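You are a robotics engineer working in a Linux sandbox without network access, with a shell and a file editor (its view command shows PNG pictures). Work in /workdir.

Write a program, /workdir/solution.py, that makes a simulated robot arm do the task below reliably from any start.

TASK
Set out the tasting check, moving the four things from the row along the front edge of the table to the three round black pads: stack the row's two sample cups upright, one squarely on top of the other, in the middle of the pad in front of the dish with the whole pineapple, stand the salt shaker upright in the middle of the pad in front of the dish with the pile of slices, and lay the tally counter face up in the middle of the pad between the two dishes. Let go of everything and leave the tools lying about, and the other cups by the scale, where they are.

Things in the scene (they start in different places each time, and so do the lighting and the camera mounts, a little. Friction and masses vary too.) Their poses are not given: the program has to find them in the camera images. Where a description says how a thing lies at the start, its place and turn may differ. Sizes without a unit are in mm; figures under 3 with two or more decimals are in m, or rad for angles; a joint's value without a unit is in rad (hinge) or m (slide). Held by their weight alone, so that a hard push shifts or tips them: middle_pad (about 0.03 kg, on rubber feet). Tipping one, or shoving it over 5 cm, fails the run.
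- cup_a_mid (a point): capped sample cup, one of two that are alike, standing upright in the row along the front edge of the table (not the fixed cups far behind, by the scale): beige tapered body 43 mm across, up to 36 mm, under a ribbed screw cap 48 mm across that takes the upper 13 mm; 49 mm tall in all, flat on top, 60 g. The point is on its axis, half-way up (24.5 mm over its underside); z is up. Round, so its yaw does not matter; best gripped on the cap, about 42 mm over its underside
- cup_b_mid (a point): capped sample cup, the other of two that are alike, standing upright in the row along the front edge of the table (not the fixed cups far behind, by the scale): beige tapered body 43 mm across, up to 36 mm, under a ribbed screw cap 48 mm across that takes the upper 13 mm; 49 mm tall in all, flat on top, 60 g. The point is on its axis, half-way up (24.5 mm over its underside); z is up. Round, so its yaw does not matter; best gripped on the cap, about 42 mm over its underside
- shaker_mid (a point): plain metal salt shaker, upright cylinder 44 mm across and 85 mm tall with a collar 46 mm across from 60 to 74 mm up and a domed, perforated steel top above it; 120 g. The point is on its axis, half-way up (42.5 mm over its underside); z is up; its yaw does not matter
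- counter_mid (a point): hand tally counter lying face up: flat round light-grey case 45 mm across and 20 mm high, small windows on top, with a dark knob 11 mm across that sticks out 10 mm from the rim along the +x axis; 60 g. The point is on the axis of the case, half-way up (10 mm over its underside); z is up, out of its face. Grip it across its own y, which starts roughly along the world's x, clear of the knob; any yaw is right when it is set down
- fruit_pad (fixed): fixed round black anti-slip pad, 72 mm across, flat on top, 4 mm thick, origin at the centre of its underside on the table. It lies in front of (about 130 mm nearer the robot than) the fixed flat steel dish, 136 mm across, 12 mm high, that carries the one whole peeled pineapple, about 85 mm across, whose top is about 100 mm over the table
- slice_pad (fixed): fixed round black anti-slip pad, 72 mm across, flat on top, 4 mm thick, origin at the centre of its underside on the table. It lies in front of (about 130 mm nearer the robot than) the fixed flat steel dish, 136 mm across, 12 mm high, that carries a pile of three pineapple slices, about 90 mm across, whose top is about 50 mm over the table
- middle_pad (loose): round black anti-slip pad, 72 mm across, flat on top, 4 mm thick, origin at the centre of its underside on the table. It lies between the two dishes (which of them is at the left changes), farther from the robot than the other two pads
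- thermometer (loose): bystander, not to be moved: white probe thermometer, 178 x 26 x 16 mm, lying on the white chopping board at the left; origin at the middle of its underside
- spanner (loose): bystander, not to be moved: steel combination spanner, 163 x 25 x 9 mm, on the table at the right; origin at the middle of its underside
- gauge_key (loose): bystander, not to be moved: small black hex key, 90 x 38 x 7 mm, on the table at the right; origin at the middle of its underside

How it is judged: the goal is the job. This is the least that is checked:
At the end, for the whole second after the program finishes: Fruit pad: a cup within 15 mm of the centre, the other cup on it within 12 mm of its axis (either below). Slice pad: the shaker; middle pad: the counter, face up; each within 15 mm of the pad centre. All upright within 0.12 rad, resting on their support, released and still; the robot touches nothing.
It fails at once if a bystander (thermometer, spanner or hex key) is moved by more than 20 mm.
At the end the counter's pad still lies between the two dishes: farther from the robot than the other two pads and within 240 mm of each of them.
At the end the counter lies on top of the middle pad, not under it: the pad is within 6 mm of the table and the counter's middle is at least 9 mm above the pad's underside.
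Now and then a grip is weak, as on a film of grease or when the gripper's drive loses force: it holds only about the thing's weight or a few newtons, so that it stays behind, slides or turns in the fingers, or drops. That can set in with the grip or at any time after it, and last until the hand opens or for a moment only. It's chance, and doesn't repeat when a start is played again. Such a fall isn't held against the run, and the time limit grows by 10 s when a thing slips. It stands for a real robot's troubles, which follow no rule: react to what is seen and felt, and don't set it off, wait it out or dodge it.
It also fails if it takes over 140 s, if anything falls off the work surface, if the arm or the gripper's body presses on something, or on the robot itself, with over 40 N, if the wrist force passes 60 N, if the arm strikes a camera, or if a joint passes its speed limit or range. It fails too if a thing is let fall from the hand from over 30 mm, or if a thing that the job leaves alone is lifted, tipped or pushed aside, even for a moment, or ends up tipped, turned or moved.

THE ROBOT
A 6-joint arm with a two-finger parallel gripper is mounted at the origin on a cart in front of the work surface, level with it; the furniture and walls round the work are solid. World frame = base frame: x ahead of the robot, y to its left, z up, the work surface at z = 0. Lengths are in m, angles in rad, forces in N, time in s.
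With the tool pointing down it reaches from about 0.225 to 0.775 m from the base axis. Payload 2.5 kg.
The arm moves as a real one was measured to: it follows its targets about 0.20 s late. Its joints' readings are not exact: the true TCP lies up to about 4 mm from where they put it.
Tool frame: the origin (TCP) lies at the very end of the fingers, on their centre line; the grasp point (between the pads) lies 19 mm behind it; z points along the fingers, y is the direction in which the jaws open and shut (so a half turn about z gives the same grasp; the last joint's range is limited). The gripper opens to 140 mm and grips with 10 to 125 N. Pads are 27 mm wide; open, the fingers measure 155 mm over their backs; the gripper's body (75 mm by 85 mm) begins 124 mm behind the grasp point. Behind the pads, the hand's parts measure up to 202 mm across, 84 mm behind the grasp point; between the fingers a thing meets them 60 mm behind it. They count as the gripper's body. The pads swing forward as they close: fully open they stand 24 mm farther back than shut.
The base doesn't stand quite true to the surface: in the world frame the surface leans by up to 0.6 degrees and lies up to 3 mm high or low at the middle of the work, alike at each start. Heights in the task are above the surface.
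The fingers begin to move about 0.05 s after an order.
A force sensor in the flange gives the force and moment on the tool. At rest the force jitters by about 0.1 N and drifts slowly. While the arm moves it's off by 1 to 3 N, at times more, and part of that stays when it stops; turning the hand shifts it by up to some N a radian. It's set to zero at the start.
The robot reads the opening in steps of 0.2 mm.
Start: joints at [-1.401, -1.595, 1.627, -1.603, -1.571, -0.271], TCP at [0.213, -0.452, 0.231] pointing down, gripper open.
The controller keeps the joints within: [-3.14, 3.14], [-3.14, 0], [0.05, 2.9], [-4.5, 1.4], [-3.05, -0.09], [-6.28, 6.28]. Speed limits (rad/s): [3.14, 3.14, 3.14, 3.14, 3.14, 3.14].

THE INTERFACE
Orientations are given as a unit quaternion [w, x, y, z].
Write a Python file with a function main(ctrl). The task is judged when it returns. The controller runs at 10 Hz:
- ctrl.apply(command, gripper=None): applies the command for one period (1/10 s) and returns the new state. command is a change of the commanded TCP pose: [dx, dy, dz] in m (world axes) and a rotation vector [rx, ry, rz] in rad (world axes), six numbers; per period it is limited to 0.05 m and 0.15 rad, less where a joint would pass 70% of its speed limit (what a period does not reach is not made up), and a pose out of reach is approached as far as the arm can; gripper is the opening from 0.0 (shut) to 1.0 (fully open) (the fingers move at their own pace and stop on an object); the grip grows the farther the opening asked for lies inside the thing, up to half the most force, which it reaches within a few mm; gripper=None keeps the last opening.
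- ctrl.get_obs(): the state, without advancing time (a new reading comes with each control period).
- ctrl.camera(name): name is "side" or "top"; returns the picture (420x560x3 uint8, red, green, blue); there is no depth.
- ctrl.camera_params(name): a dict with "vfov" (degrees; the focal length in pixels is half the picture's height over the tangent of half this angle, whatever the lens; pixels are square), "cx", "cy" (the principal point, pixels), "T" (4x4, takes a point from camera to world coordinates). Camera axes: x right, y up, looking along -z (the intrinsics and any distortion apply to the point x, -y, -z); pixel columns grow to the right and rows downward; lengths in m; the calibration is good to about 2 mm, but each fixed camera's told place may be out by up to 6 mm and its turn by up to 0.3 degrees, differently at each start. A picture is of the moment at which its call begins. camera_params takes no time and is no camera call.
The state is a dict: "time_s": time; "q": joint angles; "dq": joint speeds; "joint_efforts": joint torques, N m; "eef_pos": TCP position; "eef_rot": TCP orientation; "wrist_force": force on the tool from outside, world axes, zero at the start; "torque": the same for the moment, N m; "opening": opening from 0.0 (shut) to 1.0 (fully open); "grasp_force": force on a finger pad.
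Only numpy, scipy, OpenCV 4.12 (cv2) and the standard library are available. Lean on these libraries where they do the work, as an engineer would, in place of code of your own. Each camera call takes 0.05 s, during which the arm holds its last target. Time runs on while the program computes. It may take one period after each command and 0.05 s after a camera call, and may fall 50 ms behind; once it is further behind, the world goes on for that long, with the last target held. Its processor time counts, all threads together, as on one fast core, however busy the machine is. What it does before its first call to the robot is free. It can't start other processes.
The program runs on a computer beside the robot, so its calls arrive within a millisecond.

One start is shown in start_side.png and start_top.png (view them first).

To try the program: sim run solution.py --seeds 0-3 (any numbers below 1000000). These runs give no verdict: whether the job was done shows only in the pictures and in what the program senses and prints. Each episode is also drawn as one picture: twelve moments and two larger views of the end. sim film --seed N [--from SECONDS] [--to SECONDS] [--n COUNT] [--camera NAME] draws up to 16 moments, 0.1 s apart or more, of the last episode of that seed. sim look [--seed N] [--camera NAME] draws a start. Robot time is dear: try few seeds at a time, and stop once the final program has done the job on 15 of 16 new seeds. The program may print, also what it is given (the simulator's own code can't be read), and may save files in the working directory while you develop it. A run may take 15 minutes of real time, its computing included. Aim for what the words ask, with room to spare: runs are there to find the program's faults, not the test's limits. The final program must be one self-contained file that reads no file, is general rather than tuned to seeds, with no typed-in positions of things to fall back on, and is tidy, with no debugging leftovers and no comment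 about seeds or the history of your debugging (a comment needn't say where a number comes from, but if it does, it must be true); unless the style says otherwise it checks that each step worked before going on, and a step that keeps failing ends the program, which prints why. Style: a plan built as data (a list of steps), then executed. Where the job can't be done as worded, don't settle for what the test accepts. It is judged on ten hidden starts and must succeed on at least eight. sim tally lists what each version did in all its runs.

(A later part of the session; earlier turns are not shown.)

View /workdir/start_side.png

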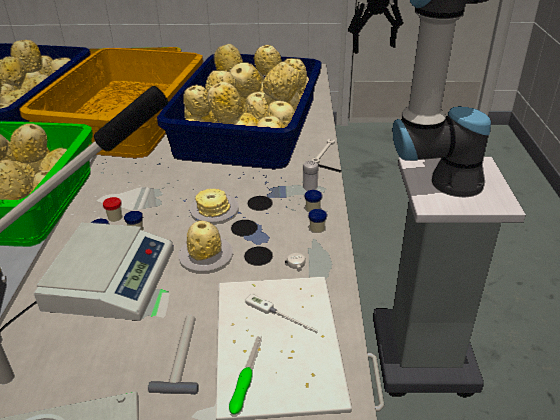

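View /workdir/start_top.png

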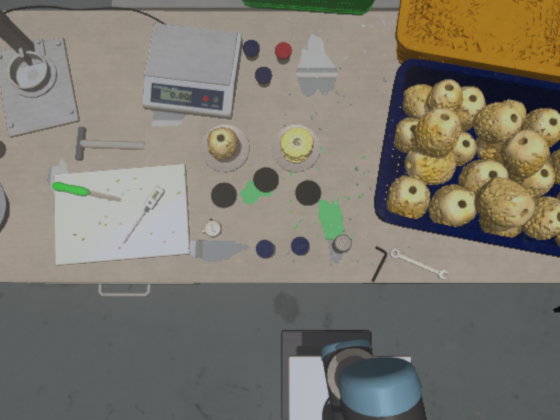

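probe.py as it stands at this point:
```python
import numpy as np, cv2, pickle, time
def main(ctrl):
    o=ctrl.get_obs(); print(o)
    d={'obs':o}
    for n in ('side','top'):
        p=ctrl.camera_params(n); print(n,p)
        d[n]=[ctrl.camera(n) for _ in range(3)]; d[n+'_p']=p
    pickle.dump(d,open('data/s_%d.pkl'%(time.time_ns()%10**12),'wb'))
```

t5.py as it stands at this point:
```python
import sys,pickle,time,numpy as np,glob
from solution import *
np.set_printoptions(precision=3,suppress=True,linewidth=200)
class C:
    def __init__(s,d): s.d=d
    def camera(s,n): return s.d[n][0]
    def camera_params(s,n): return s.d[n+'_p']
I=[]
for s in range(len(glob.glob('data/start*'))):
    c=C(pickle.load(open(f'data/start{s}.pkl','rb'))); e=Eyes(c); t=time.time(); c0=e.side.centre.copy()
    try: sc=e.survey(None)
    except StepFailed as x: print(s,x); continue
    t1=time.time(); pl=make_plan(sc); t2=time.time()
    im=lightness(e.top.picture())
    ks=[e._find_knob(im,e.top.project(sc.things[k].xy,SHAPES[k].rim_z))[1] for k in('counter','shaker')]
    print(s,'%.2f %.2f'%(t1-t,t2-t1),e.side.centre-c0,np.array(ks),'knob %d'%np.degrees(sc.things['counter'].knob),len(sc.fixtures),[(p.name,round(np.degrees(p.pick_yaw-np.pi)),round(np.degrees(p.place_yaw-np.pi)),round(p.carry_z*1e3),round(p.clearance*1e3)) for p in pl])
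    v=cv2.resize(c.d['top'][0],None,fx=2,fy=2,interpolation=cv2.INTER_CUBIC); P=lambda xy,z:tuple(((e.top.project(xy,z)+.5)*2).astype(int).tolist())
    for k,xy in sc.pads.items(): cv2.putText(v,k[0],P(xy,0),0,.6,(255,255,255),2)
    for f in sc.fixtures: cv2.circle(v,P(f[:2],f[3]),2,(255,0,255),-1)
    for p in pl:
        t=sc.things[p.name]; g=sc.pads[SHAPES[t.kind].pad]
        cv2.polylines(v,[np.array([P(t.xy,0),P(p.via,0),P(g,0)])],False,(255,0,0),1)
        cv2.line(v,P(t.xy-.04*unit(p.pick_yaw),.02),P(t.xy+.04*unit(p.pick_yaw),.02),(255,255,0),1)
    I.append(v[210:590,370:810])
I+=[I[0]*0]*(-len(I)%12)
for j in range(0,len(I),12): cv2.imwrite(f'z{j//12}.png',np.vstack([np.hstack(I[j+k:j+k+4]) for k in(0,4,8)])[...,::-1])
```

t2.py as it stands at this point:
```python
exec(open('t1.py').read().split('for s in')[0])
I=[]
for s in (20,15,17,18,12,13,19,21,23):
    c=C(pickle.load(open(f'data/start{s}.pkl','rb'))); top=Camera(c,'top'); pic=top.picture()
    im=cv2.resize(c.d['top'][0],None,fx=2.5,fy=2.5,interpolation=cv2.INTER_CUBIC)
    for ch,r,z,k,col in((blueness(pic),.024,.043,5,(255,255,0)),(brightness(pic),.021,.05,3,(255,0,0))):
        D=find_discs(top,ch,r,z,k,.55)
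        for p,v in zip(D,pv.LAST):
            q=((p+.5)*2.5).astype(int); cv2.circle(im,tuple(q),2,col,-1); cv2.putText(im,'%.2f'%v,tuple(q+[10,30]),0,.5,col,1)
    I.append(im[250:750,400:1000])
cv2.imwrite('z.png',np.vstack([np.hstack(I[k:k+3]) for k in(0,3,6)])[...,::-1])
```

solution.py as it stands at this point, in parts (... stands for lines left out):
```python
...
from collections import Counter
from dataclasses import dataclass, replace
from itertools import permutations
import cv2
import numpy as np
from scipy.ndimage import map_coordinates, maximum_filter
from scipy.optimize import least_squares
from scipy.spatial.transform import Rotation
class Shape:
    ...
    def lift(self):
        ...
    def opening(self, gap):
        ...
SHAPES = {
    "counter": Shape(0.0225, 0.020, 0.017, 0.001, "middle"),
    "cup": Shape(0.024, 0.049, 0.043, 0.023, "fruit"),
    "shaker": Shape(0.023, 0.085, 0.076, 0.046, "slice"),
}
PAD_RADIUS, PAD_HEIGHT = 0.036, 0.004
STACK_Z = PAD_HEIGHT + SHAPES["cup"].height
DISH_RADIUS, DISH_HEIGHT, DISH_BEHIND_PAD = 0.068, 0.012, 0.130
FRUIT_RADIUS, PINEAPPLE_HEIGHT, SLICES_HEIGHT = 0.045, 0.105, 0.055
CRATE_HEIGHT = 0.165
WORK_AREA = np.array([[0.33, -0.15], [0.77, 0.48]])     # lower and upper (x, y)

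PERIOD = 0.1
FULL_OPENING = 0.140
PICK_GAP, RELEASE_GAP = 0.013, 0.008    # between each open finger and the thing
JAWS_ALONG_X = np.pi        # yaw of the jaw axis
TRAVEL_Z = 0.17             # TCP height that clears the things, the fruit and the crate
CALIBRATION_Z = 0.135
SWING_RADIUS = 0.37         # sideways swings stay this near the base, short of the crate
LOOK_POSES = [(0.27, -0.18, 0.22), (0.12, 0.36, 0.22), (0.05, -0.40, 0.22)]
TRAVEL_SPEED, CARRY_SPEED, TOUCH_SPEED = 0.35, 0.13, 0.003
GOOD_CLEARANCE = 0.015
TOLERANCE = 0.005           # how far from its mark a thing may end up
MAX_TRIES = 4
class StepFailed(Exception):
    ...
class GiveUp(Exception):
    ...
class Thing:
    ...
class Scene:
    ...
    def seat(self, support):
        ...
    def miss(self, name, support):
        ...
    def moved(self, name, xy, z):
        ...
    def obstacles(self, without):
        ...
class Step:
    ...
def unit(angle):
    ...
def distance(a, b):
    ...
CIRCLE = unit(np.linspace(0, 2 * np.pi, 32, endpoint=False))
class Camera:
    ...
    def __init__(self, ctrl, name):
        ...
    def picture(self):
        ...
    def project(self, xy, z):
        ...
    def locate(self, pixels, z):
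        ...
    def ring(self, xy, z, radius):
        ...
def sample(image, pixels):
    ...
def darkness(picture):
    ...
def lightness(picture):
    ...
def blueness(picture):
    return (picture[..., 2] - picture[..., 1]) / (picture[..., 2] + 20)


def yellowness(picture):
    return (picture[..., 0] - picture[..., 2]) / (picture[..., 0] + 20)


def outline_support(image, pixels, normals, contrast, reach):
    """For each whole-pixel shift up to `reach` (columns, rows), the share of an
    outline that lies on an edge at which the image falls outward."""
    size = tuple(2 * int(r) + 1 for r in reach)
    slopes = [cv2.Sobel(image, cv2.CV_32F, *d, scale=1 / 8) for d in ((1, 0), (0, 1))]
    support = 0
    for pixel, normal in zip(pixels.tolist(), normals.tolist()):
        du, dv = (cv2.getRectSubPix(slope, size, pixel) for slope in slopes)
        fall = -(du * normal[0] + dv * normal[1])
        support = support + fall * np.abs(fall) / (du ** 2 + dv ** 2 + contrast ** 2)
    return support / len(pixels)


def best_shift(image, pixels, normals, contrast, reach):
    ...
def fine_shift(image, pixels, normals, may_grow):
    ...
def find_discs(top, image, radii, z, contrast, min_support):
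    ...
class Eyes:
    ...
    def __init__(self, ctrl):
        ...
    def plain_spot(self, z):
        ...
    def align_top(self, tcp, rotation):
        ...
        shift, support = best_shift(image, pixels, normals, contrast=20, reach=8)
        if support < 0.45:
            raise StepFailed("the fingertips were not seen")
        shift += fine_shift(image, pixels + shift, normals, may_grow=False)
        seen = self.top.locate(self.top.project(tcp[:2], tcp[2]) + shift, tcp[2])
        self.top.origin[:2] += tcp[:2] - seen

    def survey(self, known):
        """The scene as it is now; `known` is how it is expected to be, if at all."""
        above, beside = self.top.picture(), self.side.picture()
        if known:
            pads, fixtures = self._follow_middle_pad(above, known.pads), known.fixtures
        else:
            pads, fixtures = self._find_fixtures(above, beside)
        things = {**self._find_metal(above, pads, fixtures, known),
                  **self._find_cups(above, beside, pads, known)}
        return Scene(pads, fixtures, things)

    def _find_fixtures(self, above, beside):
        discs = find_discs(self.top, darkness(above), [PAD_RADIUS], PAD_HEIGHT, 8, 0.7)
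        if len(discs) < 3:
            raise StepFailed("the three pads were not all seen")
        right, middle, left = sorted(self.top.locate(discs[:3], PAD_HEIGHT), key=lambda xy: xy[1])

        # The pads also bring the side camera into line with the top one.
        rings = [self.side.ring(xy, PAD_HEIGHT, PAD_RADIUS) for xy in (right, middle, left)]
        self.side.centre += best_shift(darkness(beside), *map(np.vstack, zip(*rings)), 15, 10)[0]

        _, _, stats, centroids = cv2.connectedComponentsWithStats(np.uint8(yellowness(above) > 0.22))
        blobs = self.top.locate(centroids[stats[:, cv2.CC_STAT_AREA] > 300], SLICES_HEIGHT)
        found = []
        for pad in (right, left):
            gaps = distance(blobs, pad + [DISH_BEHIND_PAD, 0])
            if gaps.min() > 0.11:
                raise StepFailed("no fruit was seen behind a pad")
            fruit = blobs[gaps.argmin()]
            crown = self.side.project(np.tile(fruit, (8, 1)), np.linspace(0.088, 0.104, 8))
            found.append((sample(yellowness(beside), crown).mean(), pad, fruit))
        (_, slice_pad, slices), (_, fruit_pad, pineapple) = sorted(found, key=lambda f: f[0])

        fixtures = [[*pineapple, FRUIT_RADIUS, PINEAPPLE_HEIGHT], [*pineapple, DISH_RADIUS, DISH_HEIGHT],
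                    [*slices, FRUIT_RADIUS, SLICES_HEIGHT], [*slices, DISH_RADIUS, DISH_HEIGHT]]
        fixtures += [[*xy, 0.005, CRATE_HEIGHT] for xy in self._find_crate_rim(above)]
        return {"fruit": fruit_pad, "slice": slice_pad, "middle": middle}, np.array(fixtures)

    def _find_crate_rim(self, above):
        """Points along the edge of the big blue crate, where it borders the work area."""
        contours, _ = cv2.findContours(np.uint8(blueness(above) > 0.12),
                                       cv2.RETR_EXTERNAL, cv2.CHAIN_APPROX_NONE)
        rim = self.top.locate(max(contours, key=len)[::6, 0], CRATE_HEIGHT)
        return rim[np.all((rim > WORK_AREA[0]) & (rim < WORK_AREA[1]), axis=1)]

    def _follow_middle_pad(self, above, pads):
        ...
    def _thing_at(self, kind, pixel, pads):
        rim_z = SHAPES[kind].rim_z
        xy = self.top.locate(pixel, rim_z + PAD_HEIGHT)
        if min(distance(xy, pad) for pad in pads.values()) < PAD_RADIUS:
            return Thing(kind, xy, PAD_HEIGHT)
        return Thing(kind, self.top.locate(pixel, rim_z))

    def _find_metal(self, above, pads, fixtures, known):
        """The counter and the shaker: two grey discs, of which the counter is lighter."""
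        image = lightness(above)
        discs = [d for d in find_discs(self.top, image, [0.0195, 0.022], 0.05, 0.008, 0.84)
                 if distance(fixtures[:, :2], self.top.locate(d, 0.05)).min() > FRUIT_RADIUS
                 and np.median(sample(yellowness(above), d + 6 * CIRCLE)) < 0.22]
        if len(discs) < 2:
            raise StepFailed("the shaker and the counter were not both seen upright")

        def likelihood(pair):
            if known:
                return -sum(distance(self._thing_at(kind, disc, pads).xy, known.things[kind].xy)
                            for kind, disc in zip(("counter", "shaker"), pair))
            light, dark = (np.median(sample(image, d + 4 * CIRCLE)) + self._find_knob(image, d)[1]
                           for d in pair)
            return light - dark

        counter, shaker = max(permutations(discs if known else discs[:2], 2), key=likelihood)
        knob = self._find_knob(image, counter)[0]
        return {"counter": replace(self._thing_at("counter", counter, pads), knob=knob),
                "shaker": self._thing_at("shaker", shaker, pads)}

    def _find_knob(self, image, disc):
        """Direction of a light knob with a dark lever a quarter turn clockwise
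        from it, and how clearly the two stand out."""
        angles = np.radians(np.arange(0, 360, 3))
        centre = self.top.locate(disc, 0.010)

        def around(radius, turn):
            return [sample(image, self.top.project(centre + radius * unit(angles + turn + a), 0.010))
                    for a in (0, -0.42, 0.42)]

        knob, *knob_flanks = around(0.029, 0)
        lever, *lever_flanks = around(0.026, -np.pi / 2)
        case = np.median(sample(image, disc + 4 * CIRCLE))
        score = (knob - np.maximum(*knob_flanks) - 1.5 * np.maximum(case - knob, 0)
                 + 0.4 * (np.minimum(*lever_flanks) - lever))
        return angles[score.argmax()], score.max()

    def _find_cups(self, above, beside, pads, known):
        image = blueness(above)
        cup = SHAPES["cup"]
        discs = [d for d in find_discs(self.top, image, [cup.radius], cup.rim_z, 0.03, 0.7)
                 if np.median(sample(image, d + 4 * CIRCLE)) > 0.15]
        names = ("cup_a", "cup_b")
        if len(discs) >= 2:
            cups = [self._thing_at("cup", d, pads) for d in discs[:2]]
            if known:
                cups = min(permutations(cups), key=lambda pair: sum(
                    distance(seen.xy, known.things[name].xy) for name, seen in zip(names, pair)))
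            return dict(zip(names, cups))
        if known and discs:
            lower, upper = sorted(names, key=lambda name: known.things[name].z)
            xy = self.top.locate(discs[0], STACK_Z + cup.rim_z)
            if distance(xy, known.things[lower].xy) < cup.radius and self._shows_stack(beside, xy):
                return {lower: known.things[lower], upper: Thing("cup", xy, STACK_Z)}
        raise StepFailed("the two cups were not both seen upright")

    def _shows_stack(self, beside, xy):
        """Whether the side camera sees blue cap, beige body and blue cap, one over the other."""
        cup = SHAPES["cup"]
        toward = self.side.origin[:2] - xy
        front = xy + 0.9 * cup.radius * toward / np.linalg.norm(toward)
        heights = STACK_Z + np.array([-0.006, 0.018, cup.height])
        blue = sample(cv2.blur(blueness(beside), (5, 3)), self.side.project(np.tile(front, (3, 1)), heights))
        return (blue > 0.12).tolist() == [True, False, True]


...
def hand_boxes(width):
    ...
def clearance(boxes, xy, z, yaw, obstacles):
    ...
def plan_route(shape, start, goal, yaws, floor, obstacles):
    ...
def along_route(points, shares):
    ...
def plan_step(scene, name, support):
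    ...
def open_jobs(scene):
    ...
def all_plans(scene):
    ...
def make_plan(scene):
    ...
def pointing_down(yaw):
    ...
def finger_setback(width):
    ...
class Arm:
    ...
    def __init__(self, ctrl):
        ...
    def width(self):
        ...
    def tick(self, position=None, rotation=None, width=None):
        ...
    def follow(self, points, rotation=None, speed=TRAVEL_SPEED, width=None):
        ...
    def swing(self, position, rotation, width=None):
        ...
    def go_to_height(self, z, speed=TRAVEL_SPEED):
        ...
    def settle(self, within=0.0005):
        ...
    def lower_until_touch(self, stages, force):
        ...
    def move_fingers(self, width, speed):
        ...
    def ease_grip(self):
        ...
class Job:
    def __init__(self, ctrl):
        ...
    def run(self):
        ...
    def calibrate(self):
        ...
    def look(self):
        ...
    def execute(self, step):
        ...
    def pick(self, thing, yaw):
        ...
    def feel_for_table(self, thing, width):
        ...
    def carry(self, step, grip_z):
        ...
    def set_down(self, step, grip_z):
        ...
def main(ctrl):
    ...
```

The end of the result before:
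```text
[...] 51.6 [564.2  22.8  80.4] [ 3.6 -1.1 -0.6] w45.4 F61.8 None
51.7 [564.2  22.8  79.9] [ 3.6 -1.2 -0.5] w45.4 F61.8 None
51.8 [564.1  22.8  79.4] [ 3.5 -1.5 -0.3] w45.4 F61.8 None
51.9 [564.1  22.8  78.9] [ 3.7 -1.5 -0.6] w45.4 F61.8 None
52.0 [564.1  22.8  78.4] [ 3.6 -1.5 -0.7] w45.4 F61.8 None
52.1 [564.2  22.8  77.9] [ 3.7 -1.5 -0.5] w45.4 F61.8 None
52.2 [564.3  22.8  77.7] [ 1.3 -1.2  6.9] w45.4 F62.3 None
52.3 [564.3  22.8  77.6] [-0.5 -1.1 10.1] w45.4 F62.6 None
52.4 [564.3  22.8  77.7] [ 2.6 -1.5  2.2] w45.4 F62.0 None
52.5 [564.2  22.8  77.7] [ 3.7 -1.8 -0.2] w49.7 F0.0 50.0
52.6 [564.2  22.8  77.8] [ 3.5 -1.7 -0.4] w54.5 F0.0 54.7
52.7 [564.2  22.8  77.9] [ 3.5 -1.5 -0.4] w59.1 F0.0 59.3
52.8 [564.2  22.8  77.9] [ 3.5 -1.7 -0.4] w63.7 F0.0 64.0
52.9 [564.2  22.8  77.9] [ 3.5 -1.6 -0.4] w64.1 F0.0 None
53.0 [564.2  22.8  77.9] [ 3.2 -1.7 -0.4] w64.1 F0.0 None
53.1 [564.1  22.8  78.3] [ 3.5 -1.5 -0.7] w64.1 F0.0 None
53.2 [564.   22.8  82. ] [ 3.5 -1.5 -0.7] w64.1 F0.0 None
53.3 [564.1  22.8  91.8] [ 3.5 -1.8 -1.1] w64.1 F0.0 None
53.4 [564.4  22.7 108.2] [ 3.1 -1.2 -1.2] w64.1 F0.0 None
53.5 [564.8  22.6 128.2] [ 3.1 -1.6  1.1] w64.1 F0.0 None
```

```bash
cd /workdir; time sim look --seed 100 --camera top; python3 -c "
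import cv2;print(cv2.imread('pics/look_100.png').shape if cv2.imread('pics/look_100.png') is not None else None)"; ls pics
```

```text
picture: /workdir/pics/look_2.png
None
film_10_0.png
film_27_0.png
film_28_0.png
look_1.png
look_2.png

real	0m4.848s
user	0m0.037s
sys	0m0.015s
[ WARN:0@0.037] global loadsave.cpp:275 findDecoder imread_('pics/look_100.png'): can't open/read file: check file path/integrity
```

```bash
cd /workdir; python3 -c "
import cv2;print(cv2.imread('pics/look_2.png').shape)"; mkdir -p looks; for s in $(seq 100 219); do f=$(sim look --seed $s --camera top | awk '{print $2}'); mv $f looks/$s.png; done; ls looks | wc -l
cat > t6.py <<'E'
import sys,pickle,numpy as np,glob
from solution import *
d=pickle.load(open('data/start0.pkl','rb'))
class C:
    def camera(s,n): return d[n][0]
    def camera_params(s,n): return d[n+'_p']
e=Eyes(C()); top=e.top; bad=[]
for f in sorted(glob.glob('looks/*.png')):
    rgb=cv2.imread(f)[...,::-1]; pic=rgb.astype('f4'); out=[]
    def sc(image,radii,z,k):
        m=WORK_AREA.mean(0); c=top.project(m,z); reach=np.abs(top.project(WORK_AREA,z)-c).max(0).astype(int)
        S=np.max([outline_support(image,*top.ring(m,z,r),k,reach) for r in radii],0)
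        r,cc=np.nonzero((S==maximum_filter(S,13))&(S>.3)); o=np.argsort(-S[r,cc]); return (c-reach+np.c_[cc,r])[o],S[r,cc][o]
    P,sp=sc(darkness(pic),[.036],.004,8)
    B,sb=sc(blueness(pic),[.024],.043,.03); sb=[v for p,v in zip(B,sb) if np.median(sample(blueness(pic),p+4*CIRCLE))>.15]
    im=lightness(pic); M,sm=sc(im,[.0195,.022],.05,.008)
    ymask=cv2.dilate(cv2.morphologyEx(np.uint8(yellowness(pic)>.22),cv2.MORPH_OPEN,np.ones((5,5))),np.ones((15,15)))
    k=[i for i,p in enumerate(M) if not ymask[int(p[1]),int(p[0])]]; M,sm=M[k],sm[k]
    L=[np.median(sample(im,p+4*CIRCLE)) for p in M[:2]]
    g=np.log(pic.mean(2)+10); R=[np.percentile(sample(g,p+4*CIRCLE),75)-np.percentile(sample(g,p+15*CIRCLE),70) for p in M[:2]]
    i=int(L[1]>L[0]); kn=np.degrees(e._find_knob(im,M[i])[0])
    ty=np.median(yellowness(pic)[150:260,200:360])
    flag= sp[2]<.85 or len(sb)<2 or sb[1]<.8 or sm[1]<.9 or sm[2]>.7 or abs(L[0]-L[1])<.1 or R[i]-R[1-i]<.05 or not 40<kn<140 or ty>.16
    if flag:
        print(f,sp[2:4].round(2),np.round(sb[:3],2),sm[:3].round(2),'dL %.2f dR %.2f knob %d ty %.2f'%(L[i]-L[1-i],R[i]-R[1-i],kn,ty))
        v=cv2.resize(rgb[110:290,180:400],None,fx=2,fy=2,interpolation=cv2.INTER_CUBIC).copy(); cv2.putText(v,f[6:9],(5,20),0,.7,(255,0,0),2); bad.append(v)
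bad+=[bad[0]*0]*(-len(bad)%4); cv2.imwrite('z.png',np.vstack([np.hstack(bad[k:k+4]) for k in range(0,len(bad),4)])[...,::-1])
E
python3 t6.py
```

```text
(420, 560, 3)
120
looks/111.png [0.94 0.41] [0.97 0.96 0.41] [0.96 0.95 0.7 ] dL 0.25 dR 0.24 knob 66 ty 0.11
looks/114.png [0.95 0.4 ] [0.97 0.96 0.43] [0.98 0.97 0.78] dL 0.11 dR 0.10 knob 105 ty 0.09
looks/117.png [0.95 0.38] [0.96 0.96 0.42] [0.98 0.68 0.66] dL 0.04 dR 0.14 knob 351 ty 0.07
looks/120.png [0.95 0.38] [0.98 0.97 0.46] [0.99 0.96 0.6 ] dL 0.15 dR 0.01 knob 105 ty 0.05
looks/133.png [0.91 0.31] [0.95 0.9  0.42] [0.97 0.96 0.73] dL 0.11 dR 0.10 knob 108 ty 0.09
looks/135.png [0.9  0.42] [0.94 0.94 0.4 ] [0.97 0.9  0.59] dL 0.29 dR 0.24 knob 102 ty 0.14
looks/142.png [0.94 0.42] [0.94 0.94 0.41] [0.99 0.98 0.5 ] dL 0.10 dR 0.12 knob 108 ty 0.11
looks/151.png [0.93 0.36] [0.9  0.39 0.38] [0.96 0.94 0.69] dL 0.16 dR 0.12 knob 114 ty 0.06
looks/154.png [0.92 0.38] [0.96 0.96 0.39] [0.96 0.94 0.71] dL 0.11 dR 0.07 knob 87 ty 0.07
looks/155.png [0.95 0.43] [0.97 0.97 0.44] [0.99 0.98 0.52] dL 0.08 dR 0.09 knob 99 ty 0.08
looks/160.png [0.93 0.33] [0.94 0.94 0.41] [0.98 0.97 0.46] dL 0.08 dR 0.07 knob 90 ty 0.05
looks/162.png [0.91 0.41] [0.96 0.95 0.4 ] [0.97 0.89 0.58] dL 0.27 dR 0.23 knob 114 ty 0.08
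looks/171.png [0.91 0.37] [0.92 0.88 0.37] [0.98 0.97 0.56] dL 0.09 dR 0.13 knob 93 ty 0.07
looks/177.png [0.89 0.46] [0.94 0.45 0.43] [0.96 0.93 0.68] dL 0.21 dR 0.20 knob 96 ty 0.10
looks/183.png [0.9] [0.92 0.92 0.38] [0.97 0.84 0.55] dL 0.27 dR 0.28 knob 96 ty 0.10
looks/184.png [0.88 0.32] [0.94 0.89 0.46] [0.95 0.88 0.6 ] dL 0.05 dR -0.14 knob 14 ty 0.10
looks/185.png [0.93 0.4 ] [0.95 0.95 0.41] [0.97 0.97 0.78] dL 0.13 dR 0.11 knob 312 ty 0.09
looks/187.png [0.94 0.47] [0.97 0.95 0.44] [0.98 0.93 0.48] dL 0.20 dR -0.01 knob 48 ty 0.10
looks/190.png [0.92 0.36] [0.5  0.44 0.38] [0.98 0.97 0.51] dL 0.16 dR 0.16 knob 114 ty 0.10
looks/196.png [0.94 0.4 ] [0.95 0.95 0.42] [0.99 0.97 0.75] dL 0.11 dR 0.10 knob 96 ty 0.05
looks/204.png [0.95 0.43] [0.97 0.96 0.45] [0.99 0.84 0.7 ] dL 0.20 dR 0.05 knob 57 ty 0.05
looks/218.png [0.9  0.39] [0.96 0.95 0.45] [0.97 0.95 0.73] dL 0.29 dR 0.22 knob 87 ty 0.06
```

View /workdir/z.png

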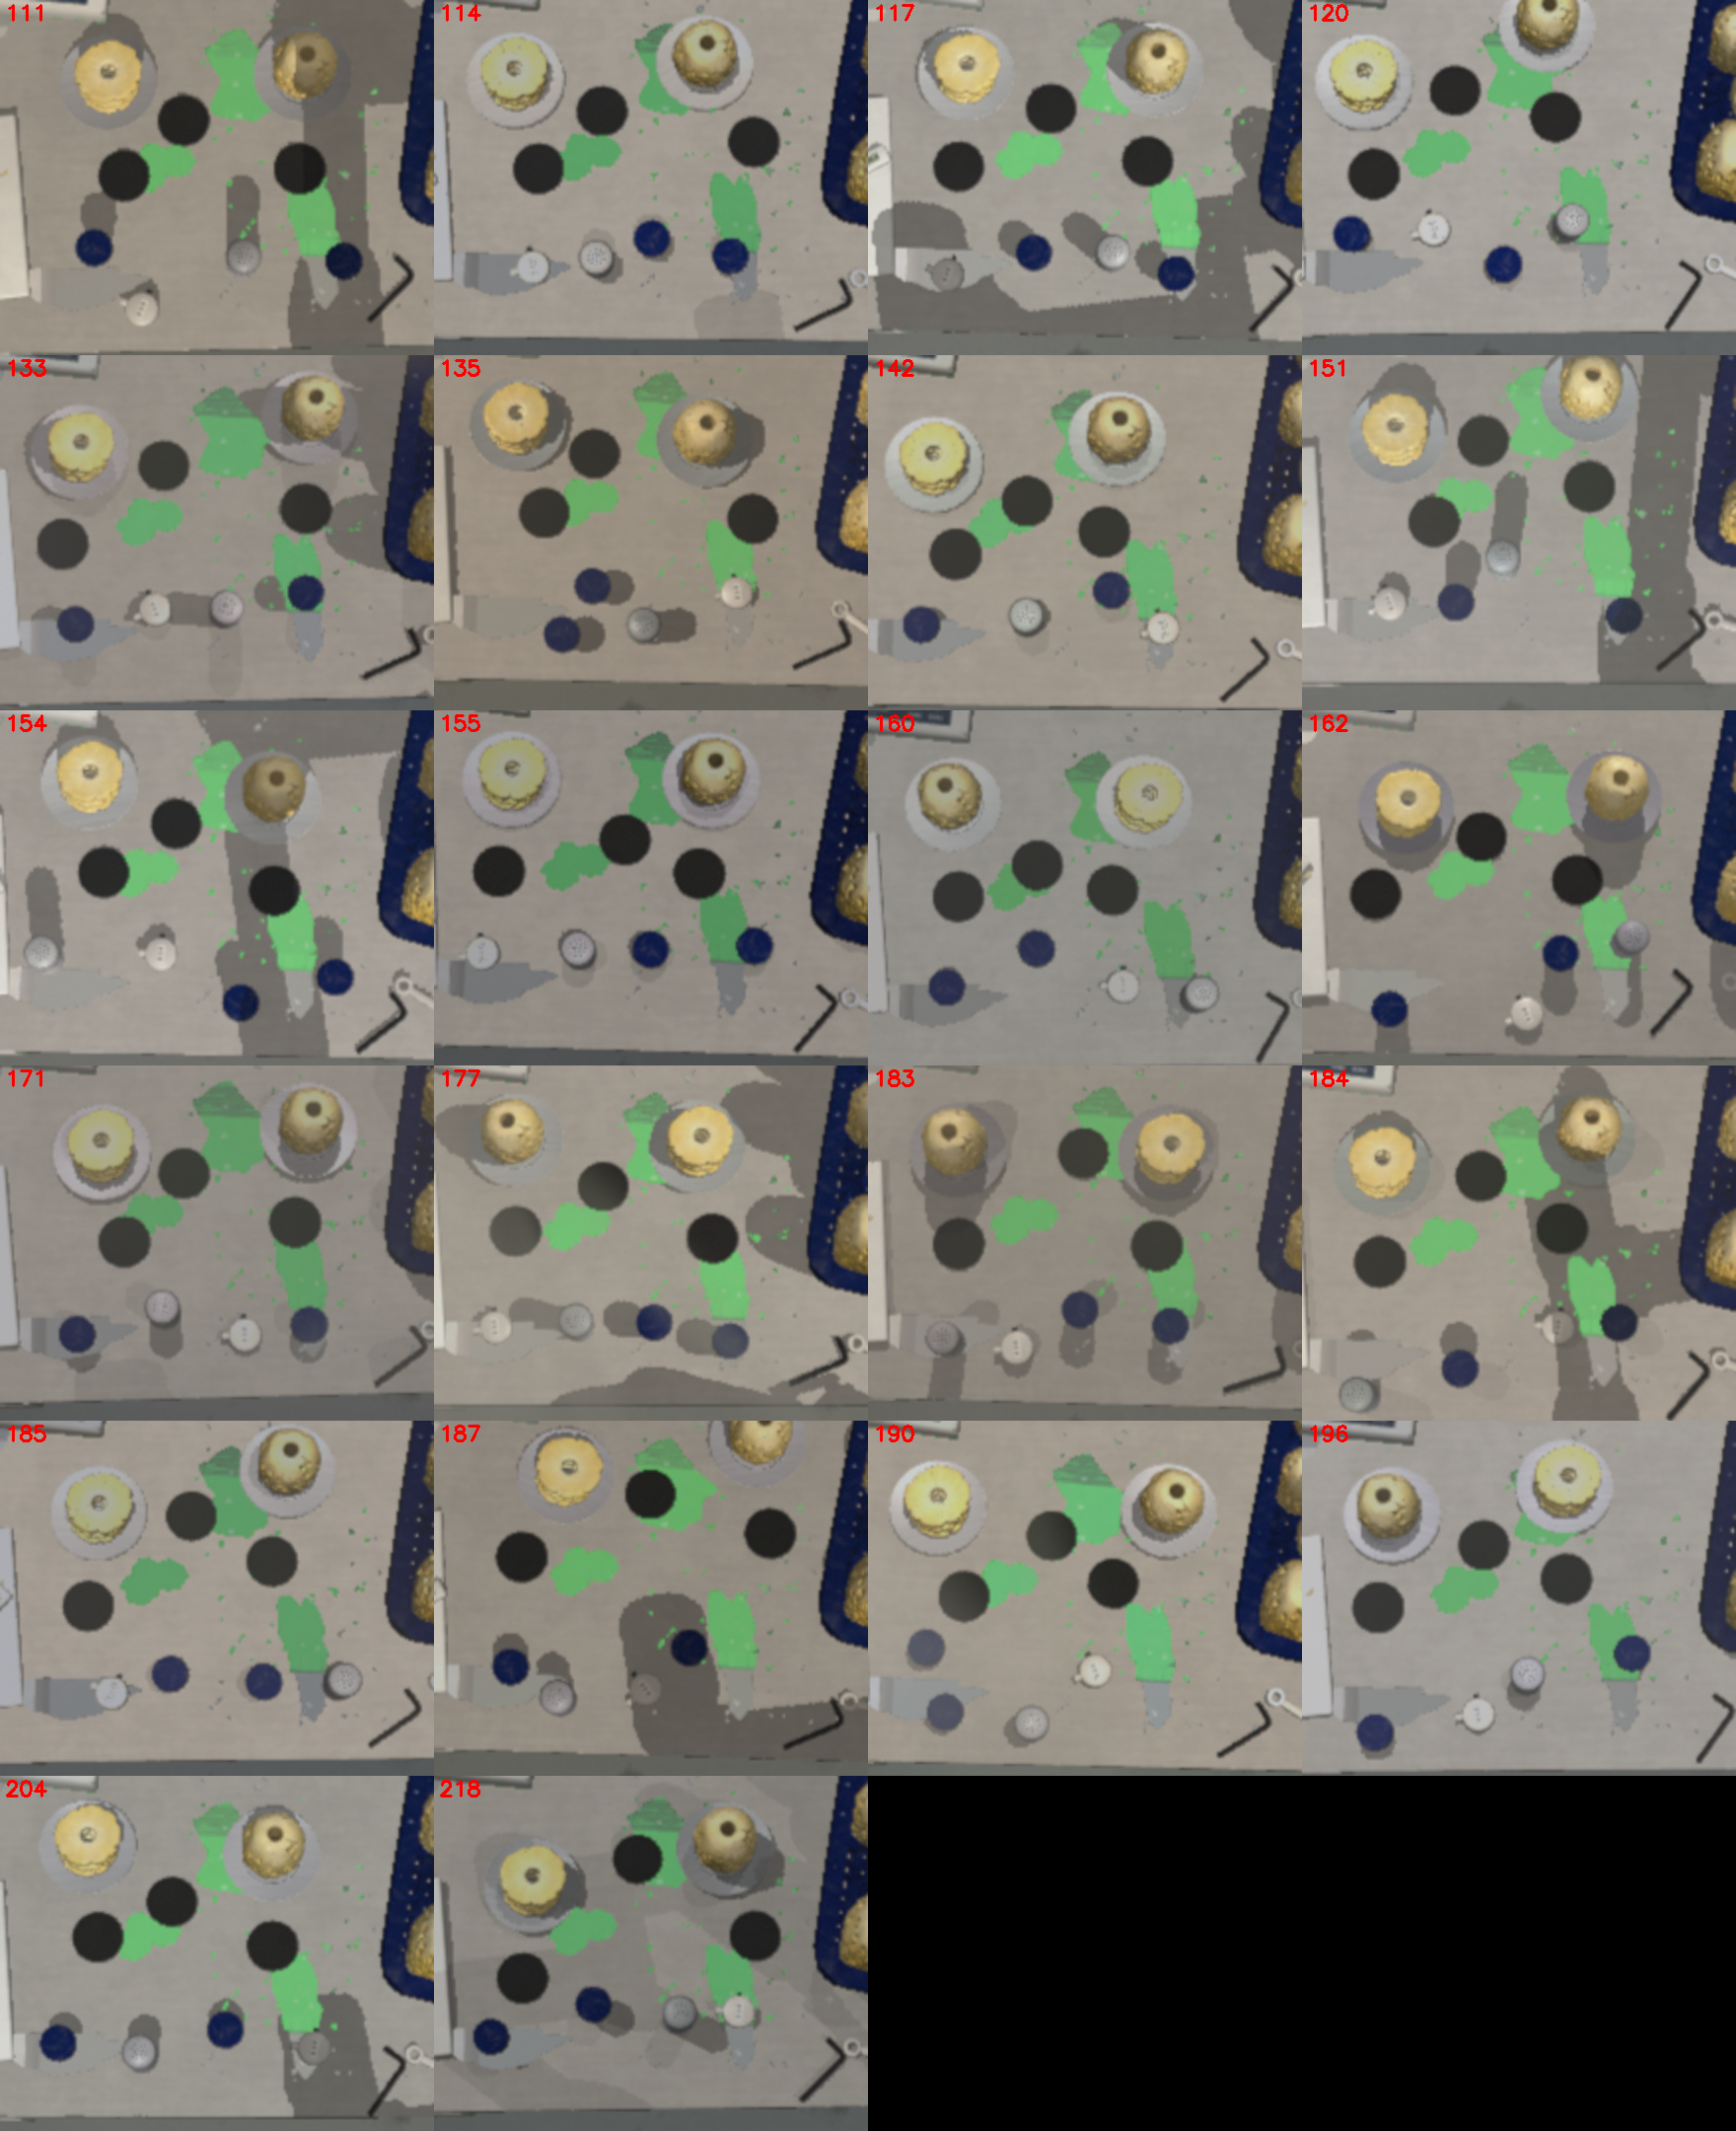

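```bash
cd /workdir; i=24; for s in 117 184 187 204 151 177 190 185 120 160; do sim run probe.py --seeds $s >/dev/null; mv data/s_*.pkl data/start$i.pkl; i=$((i+1)); done
python3 - <<'E'
s=open('solution.py').read()
def rep(a,b):
    global s
    assert s.count(a)==1,a
    s=s.replace(a,b)
def between(a,b,new):
    global s
    i=s.index(a); j=s.index(b,i); s=s[:i]+new+s[j:]
rep('''    return (picture[..., 2] - picture[..., 1]) / (picture[..., 2] + 20)''','''    return picture[..., 2] - np.maximum(picture[..., 0], picture[..., 1])''')
rep("np.uint8(blueness(above) > 0.12)","np.uint8(blueness(above) > BLUE)")
rep("cup.rim_z, 0.03, 0.7)","cup.rim_z, 3, 0.7)")
rep("d + 4 * CIRCLE)) > 0.15]","d + 4 * CIRCLE)) > BLUE]")
rep("(blue > 0.12)","(blue > BLUE)")
rep('''WORK_AREA = np.array([[0.33, -0.15], [0.77, 0.48]])     # lower and upper (x, y)
''','''WORK_AREA = np.array([[0.33, -0.15], [0.77, 0.48]])     # lower and upper (x, y)
BLUE, YELLOW = 12, 0.22     # least blueness of a cap, least yellowness of fruit
''')
rep("yellowness(above) > 0.22","yellowness(above) > YELLOW")
rep('''def outline_support(image, pixels, normals, contrast, reach):
    """For each whole-pixel shift up to `reach` (columns, rows), the share of an
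    outline that lies on an edge at which the image falls outward."""''','''def outline_support(image, pixels, normals, contrast, reach, signed=True):
    """For each whole-pixel shift up to `reach` (columns, rows), the share of an
    outline that lies on an edge; if `signed`, one at which the image falls outward."""''')
rep("support + fall * np.abs(fall) / (","support + fall * (np.abs(fall) if signed else fall) / (")
rep('''    def survey(self, known):
        """The scene as it is now; `known` is how it is expected to be, if at all."""
        above, beside = self.top.picture(), self.side.picture()
''','''    def snapshot(self):
        return self.top.picture(), self.side.picture()

    def survey(self, snapshots, known):
        """The scene in the snapshots; `known` is how it is expected to be, if at all.
        Taking each pixel's brightest value removes the arm's moving shadow."""
        above, beside = np.max(snapshots, axis=0)
''')
rep("self._find_metal(above, pads, fixtures, known)","self._find_metal(above, beside, pads, fixtures, known)")
between("    def _find_metal","    def _find_knob",'''    def _find_metal(self, above, beside, pads, fixtures, known):
        """The counter and the shaker, which from above are two grey discs."""
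        image = lightness(above)
        discs = [d for d in find_discs(self.top, image, [0.0195, 0.022], 0.05, 0.008, 0.82)
                 if distance(fixtures[:, :2], self.top.locate(d, 0.05)).min() > FRUIT_RADIUS
                 and np.median(sample(yellowness(above), d + 6 * CIRCLE)) < YELLOW]
        if len(discs) < 2:
            raise StepFailed("the shaker and the counter were not both seen upright")
        if known:
            counter, shaker = min(permutations(discs, 2), key=lambda pair: sum(
                distance(self._thing_at(kind, disc, pads).xy, known.things[kind].xy)
                for kind, disc in zip(("counter", "shaker"), pair)))
        else:
            first, second = (self._counter_cues(above, beside, d) for d in discs[:2])
            vote = np.clip(first - second, -1, 1).sum()
            if abs(vote) < 0.5:
                raise StepFailed("the shaker could not be told from the counter")
            counter, shaker = discs[:2] if vote > 0 else discs[1::-1]
        return {"counter": replace(self._thing_at("counter", counter, pads), knob=self._find_knob(image, counter)),
                "shaker": self._thing_at("shaker", shaker, pads)}

    def _counter_cues(self, above, beside, disc):
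        """Three scaled signs that a disc is the counter: it is light, it is lighter
        than the table round it, and the side camera sees no tall flanks under it."""
        grey = np.log(above.mean(axis=2) + 10)
        inside, around = (np.percentile(sample(grey, disc + r * CIRCLE), 75) for r in (4, 15))
        shaker = SHAPES["shaker"]
        xy = self.top.locate(disc, shaker.rim_z)
        across = shaker.radius * np.sign(self.side.axes[0, 0]) * np.array([1, 0])
        sides = np.repeat([-1, 1], 12)[:, None]
        flanks = self.side.project(xy + sides * across, np.tile(np.linspace(0.015, 0.072, 12), 2))
        tall = outline_support(cv2.GaussianBlur(lightness(beside), (0, 0), 0.7), flanks, sides * [1, 0],
                               contrast=0.02, reach=(2, 1), signed=False).max()
        return np.array([inside / 0.1, (inside - around) / 0.1, -tall / 0.2])

''')
rep('''        """Direction of a light knob with a dark lever a quarter turn clockwise
        from it, and how clearly the two stand out."""''','''        """Direction of the counter's light knob; a dark lever lies a quarter turn clockwise from it."""''')
rep("return angles[score.argmax()], score.max()","return angles[score.argmax()]")
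open('solution.py','w').write(s)
E
cat > t7.py <<'E'
import sys,pickle,time,numpy as np,glob
from solution import *
np.set_printoptions(precision=2,suppress=True,linewidth=200)
class C:
    def __init__(s,d): s.d=d
    def camera(s,n): return s.d[n][0]
    def camera_params(s,n): return s.d[n+'_p']
I=[]
for s in range(len(glob.glob('data/start*'))):
    c=C(pickle.load(open(f'data/start{s}.pkl','rb'))); e=Eyes(c); sn=e.snapshot()
    try: sc=e.survey([sn],None)
    except StepFailed as x: print(s,x); continue
    px=[e.top.project(sc.things[k].xy,SHAPES[k].rim_z) for k in('counter','shaker')]
    a,b=[e._counter_cues(*sn,p) for p in px]
    print(s,a-b,-a[2]*.2,-b[2]*.2,'knob %d'%np.degrees(sc.things['counter'].knob),len(sc.fixtures))
    v=cv2.resize(cv2.getRectSubPix(c.d['top'][0],(36,36),tuple(px[0])),(216,216),interpolation=cv2.INTER_CUBIC); k=sc.things['counter'].knob
    cv2.circle(v,(int(108-95*np.sin(k)),int(108-95*np.cos(k))),3,(255,0,0),-1); cv2.putText(v,str(s),(5,20),0,.7,(255,0,0),2); I.append(v)
I+=[I[0]*0]*(-len(I)%8); cv2.imwrite('z.png',np.vstack([np.hstack(I[k:k+8]) for k in range(0,len(I),8)])[...,::-1])
E
python3 t7.py
```

View /workdir/z.png

```text
0 [1.95 1.5  3.54] 0.2199322 0.9271962 knob 69 55
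1 [2.83 2.68 2.82] 0.41629496 0.98077726 knob 105 58
2 [2.21 2.25 3.64] 0.24622022 0.974051 knob 51 54
3 [2.84 2.27 3.77] 0.14444368 0.89802265 knob 108 54
4 [2.08 2.21 3.64] 0.20595281 0.9347474 knob 78 58
5 [1.74 1.56 3.93] 0.20185302 0.98713654 knob 66 55
6 [1.28 1.36 3.19] 0.33630577 0.97505647 knob 81 63
7 [2.91 2.91 3.8 ] 0.21453856 0.9751385 knob 108 55
8 [0.88 0.72 3.52] 0.258417 0.9631459 knob 57 56
9 [2.3  2.39 2.26] 0.5084146 0.9610214 knob 51 54
10 [2.18 2.34 3.36] 0.2544038 0.9264476 knob 78 54
11 [1.36 1.3  2.05] 0.27106747 0.68019086 knob 81 58
12 [1.51 1.45 3.54] 0.27345476 0.9807245 knob 87 55
13 [1.77 1.58 3.55] 0.26534185 0.97442955 knob 87 55
14 [1.89 1.87 3.85] 0.20397556 0.97415924 knob 114 56
15 [0.86 0.6  3.74] 0.23741762 0.9847808 knob 90 57
16 [2.04 2.12 2.11] 0.5233144 0.94445753 knob 87 54
17 [2.6  2.67 2.99] 0.2601478 0.85882014 knob 123 59
18 [2.44 2.28 3.  ] 0.35685468 0.9567316 knob 78 55
19 [1.95 1.85 3.74] 0.14468716 0.89215755 knob 72 54
20 the shaker and the counter were not both seen upright
21 [3.02 2.88 3.12] 0.36505368 0.9897135 knob 102 54
22 [0.84 1.   2.46] 0.33730933 0.8292575 knob 102 55
23 [1.52 1.86 2.37] 0.3735769 0.8485252 knob 81 53
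24 the shaker and the counter were not both seen upright
25 [0.79 0.8  3.09] 0.2678366 0.8854804 knob 84 56
26 [ 2.6   2.52 -3.61] 0.87838286 0.15659505 knob 57 56
27 [ 2.55  0.85 -3.51] 0.92404574 0.22162478 knob 264 53
28 [1.35 1.39 2.8 ] 0.22728066 0.7867751 knob 114 56
29 the two cups were not both seen upright
30 [1.76 1.65 3.94] 0.19194083 0.9797702 knob 114 53
31 [1.14 1.1  3.45] 0.22089551 0.91058725 knob 66 55
32 [1.42 0.38 3.17] 0.30368704 0.9380819 knob 105 55
33 [0.54 0.58 2.82] 0.38190702 0.9456715 knob 90 57
```

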